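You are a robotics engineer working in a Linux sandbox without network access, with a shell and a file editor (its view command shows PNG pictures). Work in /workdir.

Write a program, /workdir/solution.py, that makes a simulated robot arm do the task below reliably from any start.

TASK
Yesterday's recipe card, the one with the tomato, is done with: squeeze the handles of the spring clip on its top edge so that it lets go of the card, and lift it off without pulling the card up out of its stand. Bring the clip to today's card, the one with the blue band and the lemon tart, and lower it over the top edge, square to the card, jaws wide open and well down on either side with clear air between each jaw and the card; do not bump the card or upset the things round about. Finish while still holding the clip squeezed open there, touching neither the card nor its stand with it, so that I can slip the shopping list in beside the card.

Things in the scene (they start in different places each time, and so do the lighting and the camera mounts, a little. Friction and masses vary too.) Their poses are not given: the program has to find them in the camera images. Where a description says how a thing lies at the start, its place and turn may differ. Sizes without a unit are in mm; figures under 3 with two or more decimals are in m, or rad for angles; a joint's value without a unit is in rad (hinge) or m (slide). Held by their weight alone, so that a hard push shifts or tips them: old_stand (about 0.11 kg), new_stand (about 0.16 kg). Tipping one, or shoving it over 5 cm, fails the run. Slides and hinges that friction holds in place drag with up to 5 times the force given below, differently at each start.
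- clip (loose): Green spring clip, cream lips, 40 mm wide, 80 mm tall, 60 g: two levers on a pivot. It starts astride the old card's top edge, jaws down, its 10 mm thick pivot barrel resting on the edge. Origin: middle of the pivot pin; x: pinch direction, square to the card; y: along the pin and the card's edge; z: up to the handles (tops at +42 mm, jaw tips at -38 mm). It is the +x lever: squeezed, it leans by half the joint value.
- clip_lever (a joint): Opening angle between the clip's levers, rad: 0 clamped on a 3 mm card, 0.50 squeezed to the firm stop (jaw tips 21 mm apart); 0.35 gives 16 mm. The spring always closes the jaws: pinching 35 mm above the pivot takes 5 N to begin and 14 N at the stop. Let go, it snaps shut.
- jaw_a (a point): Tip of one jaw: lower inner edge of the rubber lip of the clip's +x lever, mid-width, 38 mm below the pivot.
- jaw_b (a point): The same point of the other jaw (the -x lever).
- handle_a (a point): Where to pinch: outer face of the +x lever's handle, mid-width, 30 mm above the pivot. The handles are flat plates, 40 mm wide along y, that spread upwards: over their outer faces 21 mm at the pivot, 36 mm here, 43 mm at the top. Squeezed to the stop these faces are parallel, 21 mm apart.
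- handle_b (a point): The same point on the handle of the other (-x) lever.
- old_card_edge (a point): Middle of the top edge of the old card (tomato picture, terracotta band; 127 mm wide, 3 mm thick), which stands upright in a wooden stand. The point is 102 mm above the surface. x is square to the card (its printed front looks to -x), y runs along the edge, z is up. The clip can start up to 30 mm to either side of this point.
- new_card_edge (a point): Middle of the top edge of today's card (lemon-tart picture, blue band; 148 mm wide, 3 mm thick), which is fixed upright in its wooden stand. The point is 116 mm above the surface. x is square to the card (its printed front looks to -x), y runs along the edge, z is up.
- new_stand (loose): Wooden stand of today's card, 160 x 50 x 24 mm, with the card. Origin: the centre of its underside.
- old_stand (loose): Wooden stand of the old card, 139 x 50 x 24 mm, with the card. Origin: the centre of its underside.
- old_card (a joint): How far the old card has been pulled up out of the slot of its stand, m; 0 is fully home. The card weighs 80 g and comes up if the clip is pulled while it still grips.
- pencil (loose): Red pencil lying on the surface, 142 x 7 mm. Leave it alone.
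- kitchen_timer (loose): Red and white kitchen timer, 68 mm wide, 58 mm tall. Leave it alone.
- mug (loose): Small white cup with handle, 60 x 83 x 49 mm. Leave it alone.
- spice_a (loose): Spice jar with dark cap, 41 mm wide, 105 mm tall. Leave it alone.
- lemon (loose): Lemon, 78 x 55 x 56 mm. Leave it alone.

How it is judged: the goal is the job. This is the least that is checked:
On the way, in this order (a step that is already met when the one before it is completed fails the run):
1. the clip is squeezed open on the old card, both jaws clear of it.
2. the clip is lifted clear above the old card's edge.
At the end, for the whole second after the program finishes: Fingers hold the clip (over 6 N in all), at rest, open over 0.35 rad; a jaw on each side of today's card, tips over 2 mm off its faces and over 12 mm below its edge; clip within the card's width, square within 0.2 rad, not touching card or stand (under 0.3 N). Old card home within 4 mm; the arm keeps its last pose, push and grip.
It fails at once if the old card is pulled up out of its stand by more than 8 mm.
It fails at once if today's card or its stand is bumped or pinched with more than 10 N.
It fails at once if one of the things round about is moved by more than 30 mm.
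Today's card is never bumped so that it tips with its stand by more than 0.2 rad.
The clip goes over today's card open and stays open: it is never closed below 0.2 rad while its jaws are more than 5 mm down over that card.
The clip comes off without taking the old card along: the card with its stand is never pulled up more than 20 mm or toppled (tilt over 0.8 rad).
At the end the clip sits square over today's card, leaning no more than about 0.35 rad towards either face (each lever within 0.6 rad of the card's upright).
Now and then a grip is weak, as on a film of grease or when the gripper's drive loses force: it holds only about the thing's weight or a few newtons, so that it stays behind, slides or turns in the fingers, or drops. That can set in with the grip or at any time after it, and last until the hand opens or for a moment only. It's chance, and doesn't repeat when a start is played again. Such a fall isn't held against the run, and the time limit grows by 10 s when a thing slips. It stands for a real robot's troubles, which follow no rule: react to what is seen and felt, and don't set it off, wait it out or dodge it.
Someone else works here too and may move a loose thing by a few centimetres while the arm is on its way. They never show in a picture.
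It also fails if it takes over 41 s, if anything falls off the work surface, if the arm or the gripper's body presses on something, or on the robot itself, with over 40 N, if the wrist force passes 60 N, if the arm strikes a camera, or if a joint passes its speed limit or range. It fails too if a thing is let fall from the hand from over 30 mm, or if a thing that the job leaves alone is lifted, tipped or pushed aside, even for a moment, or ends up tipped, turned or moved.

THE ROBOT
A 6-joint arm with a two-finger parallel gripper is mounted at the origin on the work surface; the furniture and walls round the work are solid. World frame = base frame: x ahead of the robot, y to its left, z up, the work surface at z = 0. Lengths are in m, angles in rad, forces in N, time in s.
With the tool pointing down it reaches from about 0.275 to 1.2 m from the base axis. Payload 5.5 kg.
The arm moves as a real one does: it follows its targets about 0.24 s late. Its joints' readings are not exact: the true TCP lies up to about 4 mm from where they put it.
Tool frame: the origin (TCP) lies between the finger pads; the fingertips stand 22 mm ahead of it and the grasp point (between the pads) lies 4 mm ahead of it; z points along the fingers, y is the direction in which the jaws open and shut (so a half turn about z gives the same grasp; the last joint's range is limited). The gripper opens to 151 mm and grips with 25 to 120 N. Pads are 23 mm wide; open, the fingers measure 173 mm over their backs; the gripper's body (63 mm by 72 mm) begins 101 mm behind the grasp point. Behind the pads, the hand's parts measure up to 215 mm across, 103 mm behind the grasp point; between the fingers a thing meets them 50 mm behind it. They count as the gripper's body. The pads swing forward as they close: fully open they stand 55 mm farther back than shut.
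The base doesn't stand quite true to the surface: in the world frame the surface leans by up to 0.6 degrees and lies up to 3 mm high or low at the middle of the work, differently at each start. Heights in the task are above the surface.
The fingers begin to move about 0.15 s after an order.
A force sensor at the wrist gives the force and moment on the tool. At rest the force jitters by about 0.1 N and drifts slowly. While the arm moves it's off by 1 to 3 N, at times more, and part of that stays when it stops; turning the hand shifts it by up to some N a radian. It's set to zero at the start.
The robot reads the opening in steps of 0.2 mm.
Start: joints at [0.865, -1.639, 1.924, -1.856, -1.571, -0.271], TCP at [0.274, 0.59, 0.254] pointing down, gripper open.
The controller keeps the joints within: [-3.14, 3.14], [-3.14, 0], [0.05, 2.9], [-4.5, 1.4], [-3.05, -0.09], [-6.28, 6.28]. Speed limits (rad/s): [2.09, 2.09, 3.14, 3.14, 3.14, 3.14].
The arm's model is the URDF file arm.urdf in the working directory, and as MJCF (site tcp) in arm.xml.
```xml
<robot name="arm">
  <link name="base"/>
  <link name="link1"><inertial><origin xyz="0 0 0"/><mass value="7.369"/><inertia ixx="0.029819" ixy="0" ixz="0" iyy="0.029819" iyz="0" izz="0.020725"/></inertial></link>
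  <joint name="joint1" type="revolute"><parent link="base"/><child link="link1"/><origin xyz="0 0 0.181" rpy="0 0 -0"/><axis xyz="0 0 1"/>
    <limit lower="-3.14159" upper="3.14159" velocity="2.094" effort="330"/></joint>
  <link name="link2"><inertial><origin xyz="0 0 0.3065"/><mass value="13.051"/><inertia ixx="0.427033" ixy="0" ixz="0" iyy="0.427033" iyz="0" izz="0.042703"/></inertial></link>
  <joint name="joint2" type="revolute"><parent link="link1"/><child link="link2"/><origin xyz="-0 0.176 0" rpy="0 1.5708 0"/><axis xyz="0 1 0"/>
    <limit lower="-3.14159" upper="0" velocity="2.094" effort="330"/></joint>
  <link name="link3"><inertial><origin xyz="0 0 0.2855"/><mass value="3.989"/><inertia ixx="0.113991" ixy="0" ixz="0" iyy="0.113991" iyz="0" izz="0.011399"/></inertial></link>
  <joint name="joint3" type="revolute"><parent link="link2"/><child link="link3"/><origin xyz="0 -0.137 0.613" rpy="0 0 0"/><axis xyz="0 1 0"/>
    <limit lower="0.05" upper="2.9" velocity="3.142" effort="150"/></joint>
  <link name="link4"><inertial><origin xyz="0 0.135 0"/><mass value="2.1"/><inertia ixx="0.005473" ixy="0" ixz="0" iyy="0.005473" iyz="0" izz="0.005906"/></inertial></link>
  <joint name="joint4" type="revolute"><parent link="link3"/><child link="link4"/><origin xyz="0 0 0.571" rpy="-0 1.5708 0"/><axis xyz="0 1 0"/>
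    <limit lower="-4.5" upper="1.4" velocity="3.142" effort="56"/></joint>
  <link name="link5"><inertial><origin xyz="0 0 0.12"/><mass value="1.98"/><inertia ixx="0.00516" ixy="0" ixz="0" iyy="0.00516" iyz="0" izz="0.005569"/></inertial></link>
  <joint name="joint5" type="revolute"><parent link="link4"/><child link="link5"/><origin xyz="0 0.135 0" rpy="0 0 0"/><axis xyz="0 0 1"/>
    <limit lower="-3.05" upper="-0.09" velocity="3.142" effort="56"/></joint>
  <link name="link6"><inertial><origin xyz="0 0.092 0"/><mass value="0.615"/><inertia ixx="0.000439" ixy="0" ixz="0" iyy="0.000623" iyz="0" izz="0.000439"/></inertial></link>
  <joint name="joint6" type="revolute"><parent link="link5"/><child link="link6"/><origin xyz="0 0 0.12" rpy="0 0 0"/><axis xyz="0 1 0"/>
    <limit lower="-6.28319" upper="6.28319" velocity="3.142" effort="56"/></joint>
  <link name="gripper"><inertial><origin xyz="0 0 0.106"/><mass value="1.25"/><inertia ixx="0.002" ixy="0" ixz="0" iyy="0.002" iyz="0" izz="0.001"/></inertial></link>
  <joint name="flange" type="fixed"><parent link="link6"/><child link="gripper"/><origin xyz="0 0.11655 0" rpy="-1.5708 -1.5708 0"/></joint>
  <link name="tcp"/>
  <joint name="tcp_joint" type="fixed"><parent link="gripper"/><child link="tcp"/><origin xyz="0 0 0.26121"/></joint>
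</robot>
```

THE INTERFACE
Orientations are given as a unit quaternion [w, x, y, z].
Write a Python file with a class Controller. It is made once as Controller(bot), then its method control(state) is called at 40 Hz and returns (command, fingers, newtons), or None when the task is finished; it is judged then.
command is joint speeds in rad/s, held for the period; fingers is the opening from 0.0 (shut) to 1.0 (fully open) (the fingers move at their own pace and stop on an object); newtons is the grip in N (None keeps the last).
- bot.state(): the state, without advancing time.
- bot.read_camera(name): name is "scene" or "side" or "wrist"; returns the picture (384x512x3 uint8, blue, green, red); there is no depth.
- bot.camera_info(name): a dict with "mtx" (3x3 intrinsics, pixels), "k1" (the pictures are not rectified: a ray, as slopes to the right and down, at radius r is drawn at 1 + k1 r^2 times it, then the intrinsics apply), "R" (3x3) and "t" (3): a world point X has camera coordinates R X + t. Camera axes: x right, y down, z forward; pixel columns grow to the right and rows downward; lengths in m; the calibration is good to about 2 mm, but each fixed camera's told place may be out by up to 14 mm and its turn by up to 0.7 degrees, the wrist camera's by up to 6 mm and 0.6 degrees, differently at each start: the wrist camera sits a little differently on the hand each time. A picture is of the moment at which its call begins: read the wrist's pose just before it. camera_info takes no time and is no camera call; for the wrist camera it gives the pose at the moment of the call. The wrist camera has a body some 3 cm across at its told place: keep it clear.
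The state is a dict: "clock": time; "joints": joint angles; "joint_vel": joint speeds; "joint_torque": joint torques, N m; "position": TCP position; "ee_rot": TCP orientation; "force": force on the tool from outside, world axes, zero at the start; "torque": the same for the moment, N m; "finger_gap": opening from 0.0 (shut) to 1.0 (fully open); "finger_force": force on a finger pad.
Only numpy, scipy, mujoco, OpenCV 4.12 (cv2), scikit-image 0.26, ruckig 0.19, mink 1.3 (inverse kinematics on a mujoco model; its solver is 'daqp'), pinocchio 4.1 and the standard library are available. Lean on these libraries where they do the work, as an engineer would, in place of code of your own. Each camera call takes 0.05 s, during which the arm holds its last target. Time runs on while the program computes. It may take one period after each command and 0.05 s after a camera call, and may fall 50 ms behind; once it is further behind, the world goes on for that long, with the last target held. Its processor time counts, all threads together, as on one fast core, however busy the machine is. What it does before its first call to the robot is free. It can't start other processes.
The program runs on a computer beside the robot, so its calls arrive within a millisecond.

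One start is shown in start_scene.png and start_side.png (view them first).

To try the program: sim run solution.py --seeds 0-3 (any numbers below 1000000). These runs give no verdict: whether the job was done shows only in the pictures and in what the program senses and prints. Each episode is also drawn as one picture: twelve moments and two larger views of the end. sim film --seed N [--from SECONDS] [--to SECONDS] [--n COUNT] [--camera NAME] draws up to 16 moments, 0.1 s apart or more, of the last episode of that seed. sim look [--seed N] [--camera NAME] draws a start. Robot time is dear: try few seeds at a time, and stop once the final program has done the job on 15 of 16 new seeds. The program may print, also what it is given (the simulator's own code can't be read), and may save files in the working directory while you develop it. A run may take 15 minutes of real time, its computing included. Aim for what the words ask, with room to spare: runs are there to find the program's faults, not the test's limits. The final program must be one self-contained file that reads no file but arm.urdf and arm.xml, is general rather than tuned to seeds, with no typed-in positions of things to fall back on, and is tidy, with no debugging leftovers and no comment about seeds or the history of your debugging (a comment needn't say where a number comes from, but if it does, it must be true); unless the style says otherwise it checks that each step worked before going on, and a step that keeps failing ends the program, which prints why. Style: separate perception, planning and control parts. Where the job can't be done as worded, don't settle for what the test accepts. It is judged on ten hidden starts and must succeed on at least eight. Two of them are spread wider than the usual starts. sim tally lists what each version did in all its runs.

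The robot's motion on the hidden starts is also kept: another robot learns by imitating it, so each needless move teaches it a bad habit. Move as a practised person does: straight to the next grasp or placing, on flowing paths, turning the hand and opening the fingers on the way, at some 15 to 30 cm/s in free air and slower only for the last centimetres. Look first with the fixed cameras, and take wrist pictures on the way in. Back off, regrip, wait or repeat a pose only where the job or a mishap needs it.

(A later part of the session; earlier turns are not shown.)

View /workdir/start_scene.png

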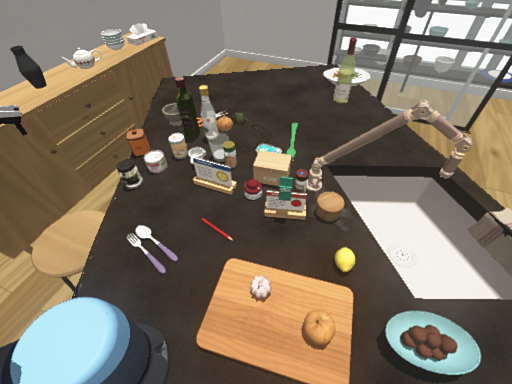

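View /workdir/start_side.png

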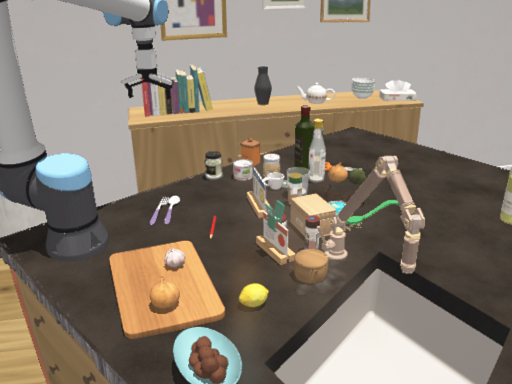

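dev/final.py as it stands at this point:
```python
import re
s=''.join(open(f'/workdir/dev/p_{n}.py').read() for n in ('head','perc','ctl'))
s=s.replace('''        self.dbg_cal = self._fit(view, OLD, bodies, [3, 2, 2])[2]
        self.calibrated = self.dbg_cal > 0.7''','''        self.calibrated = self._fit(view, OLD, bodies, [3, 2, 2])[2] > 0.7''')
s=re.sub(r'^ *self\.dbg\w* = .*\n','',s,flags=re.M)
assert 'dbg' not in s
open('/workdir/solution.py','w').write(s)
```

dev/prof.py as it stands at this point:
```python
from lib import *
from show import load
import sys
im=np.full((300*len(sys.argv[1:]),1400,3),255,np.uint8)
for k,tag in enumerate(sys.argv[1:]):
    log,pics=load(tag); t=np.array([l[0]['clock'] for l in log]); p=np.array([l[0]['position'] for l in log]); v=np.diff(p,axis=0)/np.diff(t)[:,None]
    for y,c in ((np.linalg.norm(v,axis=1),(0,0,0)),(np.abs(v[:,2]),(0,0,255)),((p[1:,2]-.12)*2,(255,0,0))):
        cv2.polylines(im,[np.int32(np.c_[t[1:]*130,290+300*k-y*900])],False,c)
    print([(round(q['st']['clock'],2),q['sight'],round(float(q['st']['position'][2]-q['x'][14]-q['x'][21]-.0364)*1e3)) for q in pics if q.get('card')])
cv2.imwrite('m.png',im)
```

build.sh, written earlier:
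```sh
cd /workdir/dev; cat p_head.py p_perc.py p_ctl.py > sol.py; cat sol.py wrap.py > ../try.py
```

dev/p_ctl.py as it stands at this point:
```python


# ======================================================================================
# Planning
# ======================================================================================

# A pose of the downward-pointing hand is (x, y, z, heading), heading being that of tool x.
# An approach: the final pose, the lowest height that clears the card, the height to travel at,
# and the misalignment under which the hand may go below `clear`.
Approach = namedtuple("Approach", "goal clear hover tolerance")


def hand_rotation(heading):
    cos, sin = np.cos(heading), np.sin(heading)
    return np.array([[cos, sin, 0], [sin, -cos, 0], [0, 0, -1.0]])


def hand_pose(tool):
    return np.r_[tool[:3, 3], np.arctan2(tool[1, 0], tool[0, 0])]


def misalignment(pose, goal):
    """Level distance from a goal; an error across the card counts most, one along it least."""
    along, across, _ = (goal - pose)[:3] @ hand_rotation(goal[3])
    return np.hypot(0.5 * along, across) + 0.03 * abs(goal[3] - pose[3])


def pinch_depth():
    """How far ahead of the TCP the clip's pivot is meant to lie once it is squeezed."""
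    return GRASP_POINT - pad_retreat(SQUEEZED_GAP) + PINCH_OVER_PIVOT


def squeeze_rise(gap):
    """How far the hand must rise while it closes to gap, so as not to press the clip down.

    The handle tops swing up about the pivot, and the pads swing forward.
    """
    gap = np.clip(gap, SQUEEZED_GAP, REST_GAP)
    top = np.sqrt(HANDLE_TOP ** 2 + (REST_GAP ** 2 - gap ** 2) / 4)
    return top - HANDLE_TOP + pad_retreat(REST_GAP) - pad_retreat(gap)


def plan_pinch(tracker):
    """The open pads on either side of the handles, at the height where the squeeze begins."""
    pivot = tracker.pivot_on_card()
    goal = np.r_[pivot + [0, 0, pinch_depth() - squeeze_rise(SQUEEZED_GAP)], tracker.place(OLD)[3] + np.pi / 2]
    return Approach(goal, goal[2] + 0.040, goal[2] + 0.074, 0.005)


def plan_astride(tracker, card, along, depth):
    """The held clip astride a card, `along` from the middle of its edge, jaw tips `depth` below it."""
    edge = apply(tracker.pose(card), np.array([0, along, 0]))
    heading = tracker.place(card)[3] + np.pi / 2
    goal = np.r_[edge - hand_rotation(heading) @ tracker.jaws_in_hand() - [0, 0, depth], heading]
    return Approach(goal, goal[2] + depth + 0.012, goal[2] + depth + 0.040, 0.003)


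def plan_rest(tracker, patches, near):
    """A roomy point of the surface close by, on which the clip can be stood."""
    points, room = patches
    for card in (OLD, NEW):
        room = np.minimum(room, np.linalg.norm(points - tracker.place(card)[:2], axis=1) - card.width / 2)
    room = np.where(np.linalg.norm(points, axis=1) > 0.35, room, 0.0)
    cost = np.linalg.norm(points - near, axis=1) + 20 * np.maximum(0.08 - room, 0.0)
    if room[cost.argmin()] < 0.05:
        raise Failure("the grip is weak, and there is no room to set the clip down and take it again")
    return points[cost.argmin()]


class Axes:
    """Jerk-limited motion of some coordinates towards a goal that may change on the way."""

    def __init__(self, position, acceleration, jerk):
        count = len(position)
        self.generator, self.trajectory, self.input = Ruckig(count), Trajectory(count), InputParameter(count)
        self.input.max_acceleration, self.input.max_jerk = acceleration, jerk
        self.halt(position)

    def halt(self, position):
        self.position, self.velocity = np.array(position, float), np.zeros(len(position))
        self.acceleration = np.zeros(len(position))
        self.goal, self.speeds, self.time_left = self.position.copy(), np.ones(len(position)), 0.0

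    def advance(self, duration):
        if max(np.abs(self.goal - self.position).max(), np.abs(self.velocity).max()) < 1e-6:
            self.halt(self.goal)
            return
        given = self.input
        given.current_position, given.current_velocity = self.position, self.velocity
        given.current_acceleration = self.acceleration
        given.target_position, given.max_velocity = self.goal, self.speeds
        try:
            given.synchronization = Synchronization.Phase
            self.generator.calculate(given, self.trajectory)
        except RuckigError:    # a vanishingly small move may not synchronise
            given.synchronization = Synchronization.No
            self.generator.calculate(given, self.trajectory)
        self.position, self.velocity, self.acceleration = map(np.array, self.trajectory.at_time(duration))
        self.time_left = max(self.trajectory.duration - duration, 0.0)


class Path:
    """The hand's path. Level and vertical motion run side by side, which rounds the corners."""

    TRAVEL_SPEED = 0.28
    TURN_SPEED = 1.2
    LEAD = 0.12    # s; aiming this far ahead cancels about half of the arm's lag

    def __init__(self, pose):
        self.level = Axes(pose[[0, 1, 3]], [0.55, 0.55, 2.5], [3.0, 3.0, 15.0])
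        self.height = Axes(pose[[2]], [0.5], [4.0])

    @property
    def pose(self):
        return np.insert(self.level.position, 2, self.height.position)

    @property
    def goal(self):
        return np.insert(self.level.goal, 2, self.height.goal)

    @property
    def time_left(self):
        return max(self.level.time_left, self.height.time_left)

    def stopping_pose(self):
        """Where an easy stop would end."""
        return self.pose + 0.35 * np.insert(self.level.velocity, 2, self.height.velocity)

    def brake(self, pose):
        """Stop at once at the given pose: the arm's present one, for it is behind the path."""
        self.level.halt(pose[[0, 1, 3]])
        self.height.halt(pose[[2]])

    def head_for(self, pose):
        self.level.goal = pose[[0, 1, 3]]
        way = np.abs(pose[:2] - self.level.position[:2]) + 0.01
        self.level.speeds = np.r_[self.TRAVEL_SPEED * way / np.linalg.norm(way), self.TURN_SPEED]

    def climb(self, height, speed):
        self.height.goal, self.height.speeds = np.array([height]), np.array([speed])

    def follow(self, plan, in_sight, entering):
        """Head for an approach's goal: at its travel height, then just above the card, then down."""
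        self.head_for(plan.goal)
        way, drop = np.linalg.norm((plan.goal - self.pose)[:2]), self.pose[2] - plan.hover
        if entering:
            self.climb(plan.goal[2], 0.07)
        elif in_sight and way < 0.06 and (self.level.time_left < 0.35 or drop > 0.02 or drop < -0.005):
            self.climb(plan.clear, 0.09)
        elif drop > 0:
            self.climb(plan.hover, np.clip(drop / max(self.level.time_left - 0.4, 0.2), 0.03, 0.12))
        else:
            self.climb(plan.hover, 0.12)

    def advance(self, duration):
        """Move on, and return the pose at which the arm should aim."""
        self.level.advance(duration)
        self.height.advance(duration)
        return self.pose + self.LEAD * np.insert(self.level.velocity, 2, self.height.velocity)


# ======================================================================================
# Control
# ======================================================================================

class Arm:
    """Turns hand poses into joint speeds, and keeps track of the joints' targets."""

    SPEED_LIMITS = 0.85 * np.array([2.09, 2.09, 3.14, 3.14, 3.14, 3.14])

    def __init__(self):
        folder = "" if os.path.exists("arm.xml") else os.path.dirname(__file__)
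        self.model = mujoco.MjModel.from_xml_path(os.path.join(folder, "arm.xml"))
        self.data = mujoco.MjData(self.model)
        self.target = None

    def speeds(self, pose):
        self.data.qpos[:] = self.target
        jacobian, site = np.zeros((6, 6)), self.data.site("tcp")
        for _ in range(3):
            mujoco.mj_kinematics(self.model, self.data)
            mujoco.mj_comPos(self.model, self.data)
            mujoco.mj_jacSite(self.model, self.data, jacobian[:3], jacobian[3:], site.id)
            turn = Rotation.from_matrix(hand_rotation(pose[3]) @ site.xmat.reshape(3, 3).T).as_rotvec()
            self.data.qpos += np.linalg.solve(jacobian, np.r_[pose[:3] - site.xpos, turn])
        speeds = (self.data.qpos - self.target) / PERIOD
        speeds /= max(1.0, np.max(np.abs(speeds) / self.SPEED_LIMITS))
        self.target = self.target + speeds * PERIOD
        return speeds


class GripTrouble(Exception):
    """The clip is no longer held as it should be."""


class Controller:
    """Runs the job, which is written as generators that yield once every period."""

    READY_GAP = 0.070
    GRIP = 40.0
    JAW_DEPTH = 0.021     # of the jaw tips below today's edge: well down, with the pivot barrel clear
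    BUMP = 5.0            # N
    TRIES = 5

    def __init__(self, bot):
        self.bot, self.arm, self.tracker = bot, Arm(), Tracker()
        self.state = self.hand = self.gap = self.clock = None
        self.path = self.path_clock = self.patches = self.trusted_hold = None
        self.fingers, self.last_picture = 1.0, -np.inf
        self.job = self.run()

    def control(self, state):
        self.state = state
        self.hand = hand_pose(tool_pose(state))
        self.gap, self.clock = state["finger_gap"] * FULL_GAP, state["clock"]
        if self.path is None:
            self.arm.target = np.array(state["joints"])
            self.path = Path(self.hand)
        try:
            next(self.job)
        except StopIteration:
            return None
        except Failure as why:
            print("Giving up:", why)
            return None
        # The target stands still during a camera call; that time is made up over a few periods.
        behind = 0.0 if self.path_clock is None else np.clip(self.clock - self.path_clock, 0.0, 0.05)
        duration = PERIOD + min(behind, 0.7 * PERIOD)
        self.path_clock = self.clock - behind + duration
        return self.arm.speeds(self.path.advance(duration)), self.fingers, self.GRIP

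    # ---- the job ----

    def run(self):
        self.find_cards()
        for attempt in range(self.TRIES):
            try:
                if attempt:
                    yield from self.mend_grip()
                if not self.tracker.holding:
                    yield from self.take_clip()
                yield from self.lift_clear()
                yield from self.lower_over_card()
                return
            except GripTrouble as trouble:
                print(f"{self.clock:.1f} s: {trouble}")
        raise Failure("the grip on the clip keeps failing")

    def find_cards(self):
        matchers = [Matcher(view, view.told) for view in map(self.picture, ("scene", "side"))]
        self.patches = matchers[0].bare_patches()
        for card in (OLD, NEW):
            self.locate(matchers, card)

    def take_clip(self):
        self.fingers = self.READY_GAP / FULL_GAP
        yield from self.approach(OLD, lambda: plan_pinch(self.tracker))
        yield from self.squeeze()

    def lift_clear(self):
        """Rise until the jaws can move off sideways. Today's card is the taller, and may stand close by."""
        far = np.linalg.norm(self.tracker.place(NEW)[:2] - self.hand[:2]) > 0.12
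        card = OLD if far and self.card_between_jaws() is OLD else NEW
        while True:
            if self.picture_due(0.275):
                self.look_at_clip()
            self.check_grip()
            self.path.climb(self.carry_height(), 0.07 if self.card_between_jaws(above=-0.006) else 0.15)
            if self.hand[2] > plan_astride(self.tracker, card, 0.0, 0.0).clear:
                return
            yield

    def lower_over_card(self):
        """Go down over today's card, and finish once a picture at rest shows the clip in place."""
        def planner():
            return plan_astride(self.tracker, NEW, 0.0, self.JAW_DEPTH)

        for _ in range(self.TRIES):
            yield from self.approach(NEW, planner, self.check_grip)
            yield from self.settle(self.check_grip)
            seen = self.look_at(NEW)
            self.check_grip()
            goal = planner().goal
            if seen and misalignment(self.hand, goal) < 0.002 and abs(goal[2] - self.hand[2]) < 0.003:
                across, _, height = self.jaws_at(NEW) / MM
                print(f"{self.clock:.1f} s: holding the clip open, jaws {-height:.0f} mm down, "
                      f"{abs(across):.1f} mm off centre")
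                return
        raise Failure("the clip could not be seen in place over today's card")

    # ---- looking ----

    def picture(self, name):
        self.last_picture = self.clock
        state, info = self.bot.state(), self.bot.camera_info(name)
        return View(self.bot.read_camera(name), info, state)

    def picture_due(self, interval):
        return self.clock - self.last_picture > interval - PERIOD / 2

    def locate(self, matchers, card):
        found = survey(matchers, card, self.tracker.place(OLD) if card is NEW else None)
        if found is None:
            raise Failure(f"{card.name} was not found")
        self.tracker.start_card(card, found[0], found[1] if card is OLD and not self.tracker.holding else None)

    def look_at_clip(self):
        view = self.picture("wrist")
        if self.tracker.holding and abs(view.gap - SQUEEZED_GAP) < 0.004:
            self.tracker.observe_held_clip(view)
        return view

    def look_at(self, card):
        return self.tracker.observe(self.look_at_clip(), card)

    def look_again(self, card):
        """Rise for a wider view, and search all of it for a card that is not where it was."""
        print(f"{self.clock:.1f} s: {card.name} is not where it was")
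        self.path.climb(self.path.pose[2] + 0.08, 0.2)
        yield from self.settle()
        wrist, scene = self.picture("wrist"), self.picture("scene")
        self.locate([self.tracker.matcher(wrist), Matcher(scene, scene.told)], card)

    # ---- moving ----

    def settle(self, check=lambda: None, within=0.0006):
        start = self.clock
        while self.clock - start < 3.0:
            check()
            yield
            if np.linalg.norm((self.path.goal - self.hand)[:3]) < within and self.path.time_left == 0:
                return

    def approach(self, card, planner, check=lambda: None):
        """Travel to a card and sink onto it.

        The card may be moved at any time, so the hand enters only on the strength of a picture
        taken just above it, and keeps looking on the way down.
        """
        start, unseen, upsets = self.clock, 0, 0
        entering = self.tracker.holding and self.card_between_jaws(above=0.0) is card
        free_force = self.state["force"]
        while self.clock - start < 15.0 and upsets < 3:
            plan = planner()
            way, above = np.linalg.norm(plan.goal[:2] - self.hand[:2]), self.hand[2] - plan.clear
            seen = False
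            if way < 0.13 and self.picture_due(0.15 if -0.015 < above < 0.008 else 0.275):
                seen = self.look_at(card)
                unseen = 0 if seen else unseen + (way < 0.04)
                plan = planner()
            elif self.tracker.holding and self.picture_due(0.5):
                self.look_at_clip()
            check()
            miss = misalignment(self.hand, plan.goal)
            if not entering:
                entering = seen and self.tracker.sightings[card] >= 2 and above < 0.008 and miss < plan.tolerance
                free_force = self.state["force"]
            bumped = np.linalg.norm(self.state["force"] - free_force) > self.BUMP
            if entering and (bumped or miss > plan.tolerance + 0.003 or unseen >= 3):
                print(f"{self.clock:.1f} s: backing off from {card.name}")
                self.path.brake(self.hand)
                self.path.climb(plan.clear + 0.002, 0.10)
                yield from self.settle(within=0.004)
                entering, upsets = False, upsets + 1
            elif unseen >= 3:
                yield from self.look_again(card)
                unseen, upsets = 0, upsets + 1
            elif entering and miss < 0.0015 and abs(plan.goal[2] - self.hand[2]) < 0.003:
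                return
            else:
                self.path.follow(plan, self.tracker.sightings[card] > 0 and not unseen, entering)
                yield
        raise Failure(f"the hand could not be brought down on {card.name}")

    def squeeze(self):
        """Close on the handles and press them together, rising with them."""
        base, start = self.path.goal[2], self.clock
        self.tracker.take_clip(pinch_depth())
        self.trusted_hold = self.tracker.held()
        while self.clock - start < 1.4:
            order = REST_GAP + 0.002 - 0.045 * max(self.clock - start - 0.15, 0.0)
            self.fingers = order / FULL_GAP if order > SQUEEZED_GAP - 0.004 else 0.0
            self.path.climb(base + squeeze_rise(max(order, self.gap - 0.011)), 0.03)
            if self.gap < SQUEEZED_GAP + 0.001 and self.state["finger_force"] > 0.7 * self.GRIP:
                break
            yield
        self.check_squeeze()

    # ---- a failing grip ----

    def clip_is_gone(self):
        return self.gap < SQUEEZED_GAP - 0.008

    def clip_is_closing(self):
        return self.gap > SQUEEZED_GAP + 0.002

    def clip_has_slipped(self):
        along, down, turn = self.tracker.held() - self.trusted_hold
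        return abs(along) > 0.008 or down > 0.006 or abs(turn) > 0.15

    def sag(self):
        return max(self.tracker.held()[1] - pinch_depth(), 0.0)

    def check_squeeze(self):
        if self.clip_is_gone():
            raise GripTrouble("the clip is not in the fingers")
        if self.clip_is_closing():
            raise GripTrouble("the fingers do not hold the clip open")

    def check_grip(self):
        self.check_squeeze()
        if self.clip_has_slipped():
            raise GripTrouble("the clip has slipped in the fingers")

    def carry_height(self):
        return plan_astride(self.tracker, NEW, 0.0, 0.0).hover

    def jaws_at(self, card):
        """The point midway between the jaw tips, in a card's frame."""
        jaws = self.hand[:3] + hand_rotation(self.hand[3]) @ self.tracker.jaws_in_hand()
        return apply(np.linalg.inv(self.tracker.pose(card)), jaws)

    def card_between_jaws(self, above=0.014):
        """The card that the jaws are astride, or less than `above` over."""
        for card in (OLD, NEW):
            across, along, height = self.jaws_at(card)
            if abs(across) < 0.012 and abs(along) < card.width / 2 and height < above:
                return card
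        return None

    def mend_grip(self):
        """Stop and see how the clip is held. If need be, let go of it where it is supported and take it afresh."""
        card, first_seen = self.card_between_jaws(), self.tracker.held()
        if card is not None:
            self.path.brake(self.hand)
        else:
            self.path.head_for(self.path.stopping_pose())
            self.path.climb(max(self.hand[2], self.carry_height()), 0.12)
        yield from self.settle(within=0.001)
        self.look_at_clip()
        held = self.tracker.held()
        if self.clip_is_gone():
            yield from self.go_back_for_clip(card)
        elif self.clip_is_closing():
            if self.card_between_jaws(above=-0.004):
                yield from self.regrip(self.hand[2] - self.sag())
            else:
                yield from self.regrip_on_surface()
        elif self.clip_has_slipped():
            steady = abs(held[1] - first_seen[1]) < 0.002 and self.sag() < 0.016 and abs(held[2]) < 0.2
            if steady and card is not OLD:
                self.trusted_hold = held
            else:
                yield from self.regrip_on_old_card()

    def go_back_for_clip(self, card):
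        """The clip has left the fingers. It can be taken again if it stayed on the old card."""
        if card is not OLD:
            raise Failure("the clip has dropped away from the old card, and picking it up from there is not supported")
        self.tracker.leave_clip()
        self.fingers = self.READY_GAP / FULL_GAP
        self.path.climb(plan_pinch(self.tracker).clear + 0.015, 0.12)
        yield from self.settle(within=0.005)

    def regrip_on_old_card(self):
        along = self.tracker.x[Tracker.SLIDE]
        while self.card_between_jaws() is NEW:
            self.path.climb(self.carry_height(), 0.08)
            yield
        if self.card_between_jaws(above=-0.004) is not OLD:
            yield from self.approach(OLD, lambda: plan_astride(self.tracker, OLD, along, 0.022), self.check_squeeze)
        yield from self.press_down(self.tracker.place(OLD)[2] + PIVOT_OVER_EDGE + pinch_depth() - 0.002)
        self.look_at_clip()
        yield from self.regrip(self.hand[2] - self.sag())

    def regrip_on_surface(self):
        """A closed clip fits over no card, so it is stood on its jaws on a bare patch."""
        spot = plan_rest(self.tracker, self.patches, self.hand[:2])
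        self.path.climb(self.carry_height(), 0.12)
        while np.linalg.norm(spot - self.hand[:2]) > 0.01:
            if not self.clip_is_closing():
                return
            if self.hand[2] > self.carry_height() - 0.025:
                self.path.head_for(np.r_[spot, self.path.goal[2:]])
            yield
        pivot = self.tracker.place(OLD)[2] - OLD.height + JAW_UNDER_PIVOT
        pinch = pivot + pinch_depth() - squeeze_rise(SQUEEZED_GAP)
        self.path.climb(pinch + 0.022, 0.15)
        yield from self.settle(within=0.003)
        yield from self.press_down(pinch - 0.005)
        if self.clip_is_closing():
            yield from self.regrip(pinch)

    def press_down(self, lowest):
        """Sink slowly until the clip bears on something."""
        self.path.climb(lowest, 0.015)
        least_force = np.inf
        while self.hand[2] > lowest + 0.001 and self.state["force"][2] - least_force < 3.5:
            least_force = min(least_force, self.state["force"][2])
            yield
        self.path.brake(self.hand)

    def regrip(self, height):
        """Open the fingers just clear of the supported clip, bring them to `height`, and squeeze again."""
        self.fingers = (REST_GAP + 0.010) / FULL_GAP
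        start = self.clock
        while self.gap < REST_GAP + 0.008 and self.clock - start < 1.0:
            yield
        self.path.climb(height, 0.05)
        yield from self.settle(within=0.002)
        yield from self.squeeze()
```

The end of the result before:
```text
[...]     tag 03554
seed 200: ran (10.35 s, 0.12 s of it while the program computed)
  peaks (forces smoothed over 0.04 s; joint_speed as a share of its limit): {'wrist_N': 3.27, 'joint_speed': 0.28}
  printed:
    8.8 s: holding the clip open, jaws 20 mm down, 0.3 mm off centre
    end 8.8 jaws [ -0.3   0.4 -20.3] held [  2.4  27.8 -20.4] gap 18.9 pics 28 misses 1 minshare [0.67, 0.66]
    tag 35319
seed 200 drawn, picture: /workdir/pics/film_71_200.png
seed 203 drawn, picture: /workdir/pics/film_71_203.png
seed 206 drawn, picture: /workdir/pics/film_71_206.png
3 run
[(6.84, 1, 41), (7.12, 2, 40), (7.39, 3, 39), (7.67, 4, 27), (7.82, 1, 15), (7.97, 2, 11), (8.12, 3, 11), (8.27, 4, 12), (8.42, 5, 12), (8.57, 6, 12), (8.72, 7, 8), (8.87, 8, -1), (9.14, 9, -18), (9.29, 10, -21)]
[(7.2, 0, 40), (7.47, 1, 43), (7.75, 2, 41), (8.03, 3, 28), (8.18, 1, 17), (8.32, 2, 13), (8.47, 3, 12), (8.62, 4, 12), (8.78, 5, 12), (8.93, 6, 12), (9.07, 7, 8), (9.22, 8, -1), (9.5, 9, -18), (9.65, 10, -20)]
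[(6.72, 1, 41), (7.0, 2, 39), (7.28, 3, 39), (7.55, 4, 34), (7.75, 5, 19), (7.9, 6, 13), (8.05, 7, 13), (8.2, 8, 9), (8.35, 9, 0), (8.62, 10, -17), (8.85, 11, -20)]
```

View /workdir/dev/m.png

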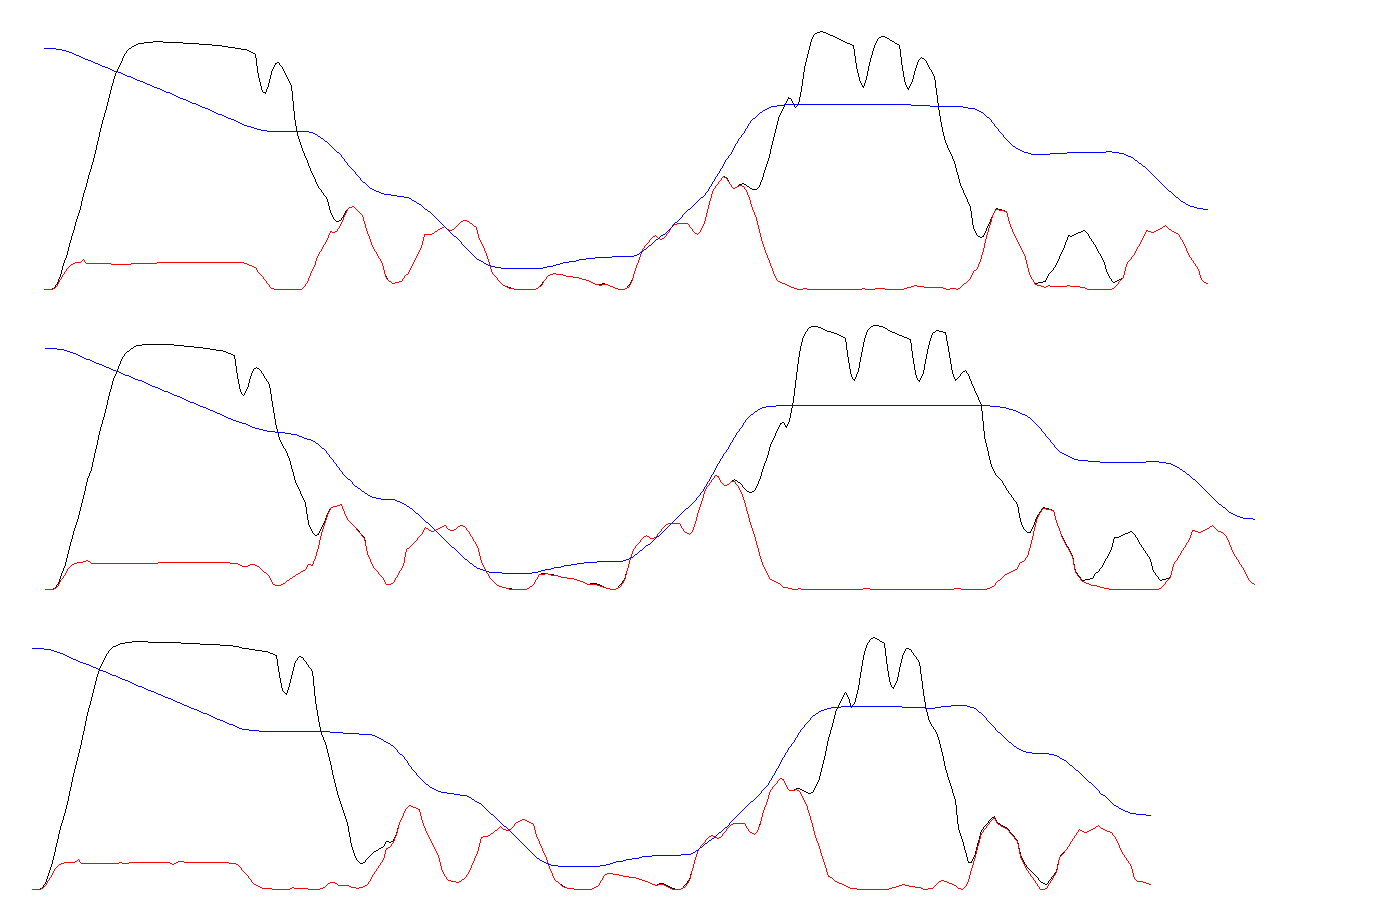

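```bash
cd /workdir/dev; python - <<'E'
s=open('p_ctl.py').read()
s=s.replace('"goal clear hover tolerance"','"goal clear last_look hover tolerance"')
s=s.replace('''the lowest height that clears the card, the height to travel at,
# and the misalignment under which the hand may go below `clear`.''','''the lowest height that clears the card, the height under which it
# is looked at before entering, the height to travel at, and the misalignment allowed on entering.''')
s=s.replace("goal[2] + 0.040, goal[2] + 0.074","goal[2] + 0.040, goal[2] + 0.058, goal[2] + 0.074")
s=s.replace("    return Approach(goal, goal[2] + depth + 0.012, goal[2] + depth + 0.040, 0.003)","    level = goal[2] + depth\n    return Approach(goal, level + 0.010, level + 0.022, level + 0.040, 0.003)")
s=s.replace('''            way, above = np.linalg.norm(plan.goal[:2] - self.hand[:2]), self.hand[2] - plan.clear
            seen = False
            if way < 0.13 and self.picture_due(0.15 if -0.015 < above < 0.008 else 0.275):
''','''            way, seen = np.linalg.norm(plan.goal[:2] - self.hand[:2]), False
            close = plan.clear - 0.012 < self.hand[2] < plan.last_look or entering and self.hand[2] > plan.clear
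            if way < 0.13 and self.picture_due(0.125 if close else 0.275):
''').replace(" or entering and self.hand[2] > plan.clear","")
s=s.replace("and above < 0.008 and miss","and close and miss")
s=s.replace("self.climb(plan.goal[2], 0.07)","self.climb(plan.goal[2], 0.065)").replace("self.climb(plan.clear, 0.09)","self.climb(plan.clear, 0.12 if drop > 0.01 else 0.055)")
s=s.replace("self.level.time_left < 0.35 or","self.level.time_left < 0.4 or")
s=s.replace("close = plan.clear - 0.012 < self.hand[2] < plan.last_look","close = self.hand[2] < plan.last_look").replace("self.picture_due(0.125 if close else 0.275)","self.picture_due(0.15 if close and self.hand[2] > plan.clear - 0.01 else 0.275)")
s=s.replace('''            if way < 0.13 and self.picture_due(0.15 if close and self.hand[2] > plan.clear - 0.01 else 0.275):
''','''            interval = 0.275 if not close or self.hand[2] < plan.clear - 0.01 else 0.175 if entering else 0.1
            if way < 0.13 and self.picture_due(interval):
''').replace('''            interval = 0.275 if not close or self.hand[2] < plan.clear - 0.01 else 0.175 if entering else 0.1
            if way < 0.13 and self.picture_due(interval):
''','''            if way < 0.13 and self.picture_due(0.175 if entering else 0.125 if close else 0.275):
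''')
open('p_ctl.py','w').write(s)
E
python final.py; sh build.sh; cd ..; sim run try.py --seeds 203,206,202 > dev/o.txt; cut -c1-200 dev/o.txt; cd dev;python prof.py $(grep tag o.txt | awk '{print $2}')
```

View /workdir/dev/m.png

```text
seed 203: ran (10.94 s, 0.27 s of it while the program computed)
  peaks (forces smoothed over 0.04 s; joint_speed as a share of its limit): {'wrist_N': 4.31, 'joint_speed': 0.3}; upsets: ['new_stand was moved 23 mm at 7.9 s']
  printed:
    9.4 s: holding the clip open, jaws 20 mm down, 0.2 mm off centre
    end 9.4 jaws [ -0.2   0.2 -20.5] held [  2.2  29.1 -18. ] gap 18.9 pics 33 misses 1 minshare [0.65, 0.83]
    tag 35405
seed 206: ran (10.96 s, 0.23 s of it while the program computed)
  peaks (forces smoothed over 0.04 s; joint_speed as a share of its limit): {'wrist_N': 6.85, 'joint_speed': 0.32}; upsets: ['new_stand was moved 22 mm at 7.9 s']
  printed:
    9.5 s: holding the clip open, jaws 20 mm down, 0.3 mm off centre
    end 9.5 jaws [ -0.3   0.3 -20.3] held [  1.1  30.9 -12.9] gap 18.9 pics 34 misses 1 minshare [0.69, 0.8]
    tag 03554
seed 202: ran (10.09 s, 0.14 s of it while the program computed)
  peaks (forces smoothed over 0.04 s; joint_speed as a share of its limit): {'wrist_N': 4.11, 'joint_speed': 0.3}
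  printed:
    8.6 s: holding the clip open, jaws 21 mm down, 0.1 mm off centre
    end 8.6 jaws [ -0.1  -0.  -20.6] held [  2.2  30.2 -25.4] gap 18.9 pics 28 misses 0 minshare [0.68, 0.92]
    tag 05632
seed 202 drawn, picture: /workdir/pics/film_74_202.png
seed 203 drawn, picture: /workdir/pics/film_74_203.png
seed 206 drawn, picture: /workdir/pics/film_74_206.png
3 run
[(6.94, 0, 41), (7.22, 1, 41), (7.49, 2, 39), (7.77, 3, 34), (8.02, 1, 20), (8.14, 2, 13), (8.27, 3, 9), (8.39, 4, 9), (8.52, 5, 10), (8.64, 6, 10), (8.82, 7, 10), (8.99, 8, 3), (9.17, 9, -8), (9.34, 10, -18), (9.44, 11, -20)]
[(7.08, 0, 40), (7.36, 1, 43), (7.63, 2, 40), (7.91, 3, 27), (8.03, 1, 21), (8.16, 2, 15), (8.28, 3, 11), (8.41, 4, 10), (8.53, 5, 10), (8.66, 6, 10), (8.83, 7, 9), (9.01, 8, 3), (9.18, 9, -8), (9.36, 10, -18), (9.46, 11, -20)]
[(6.72, 1, 42), (6.99, 2, 41), (7.27, 3, 37), (7.54, 4, 23), (7.67, 5, 16), (7.84, 6, 10), (8.02, 7, 8), (8.19, 8, -2), (8.37, 9, -13), (8.59, 10, -21)]
```

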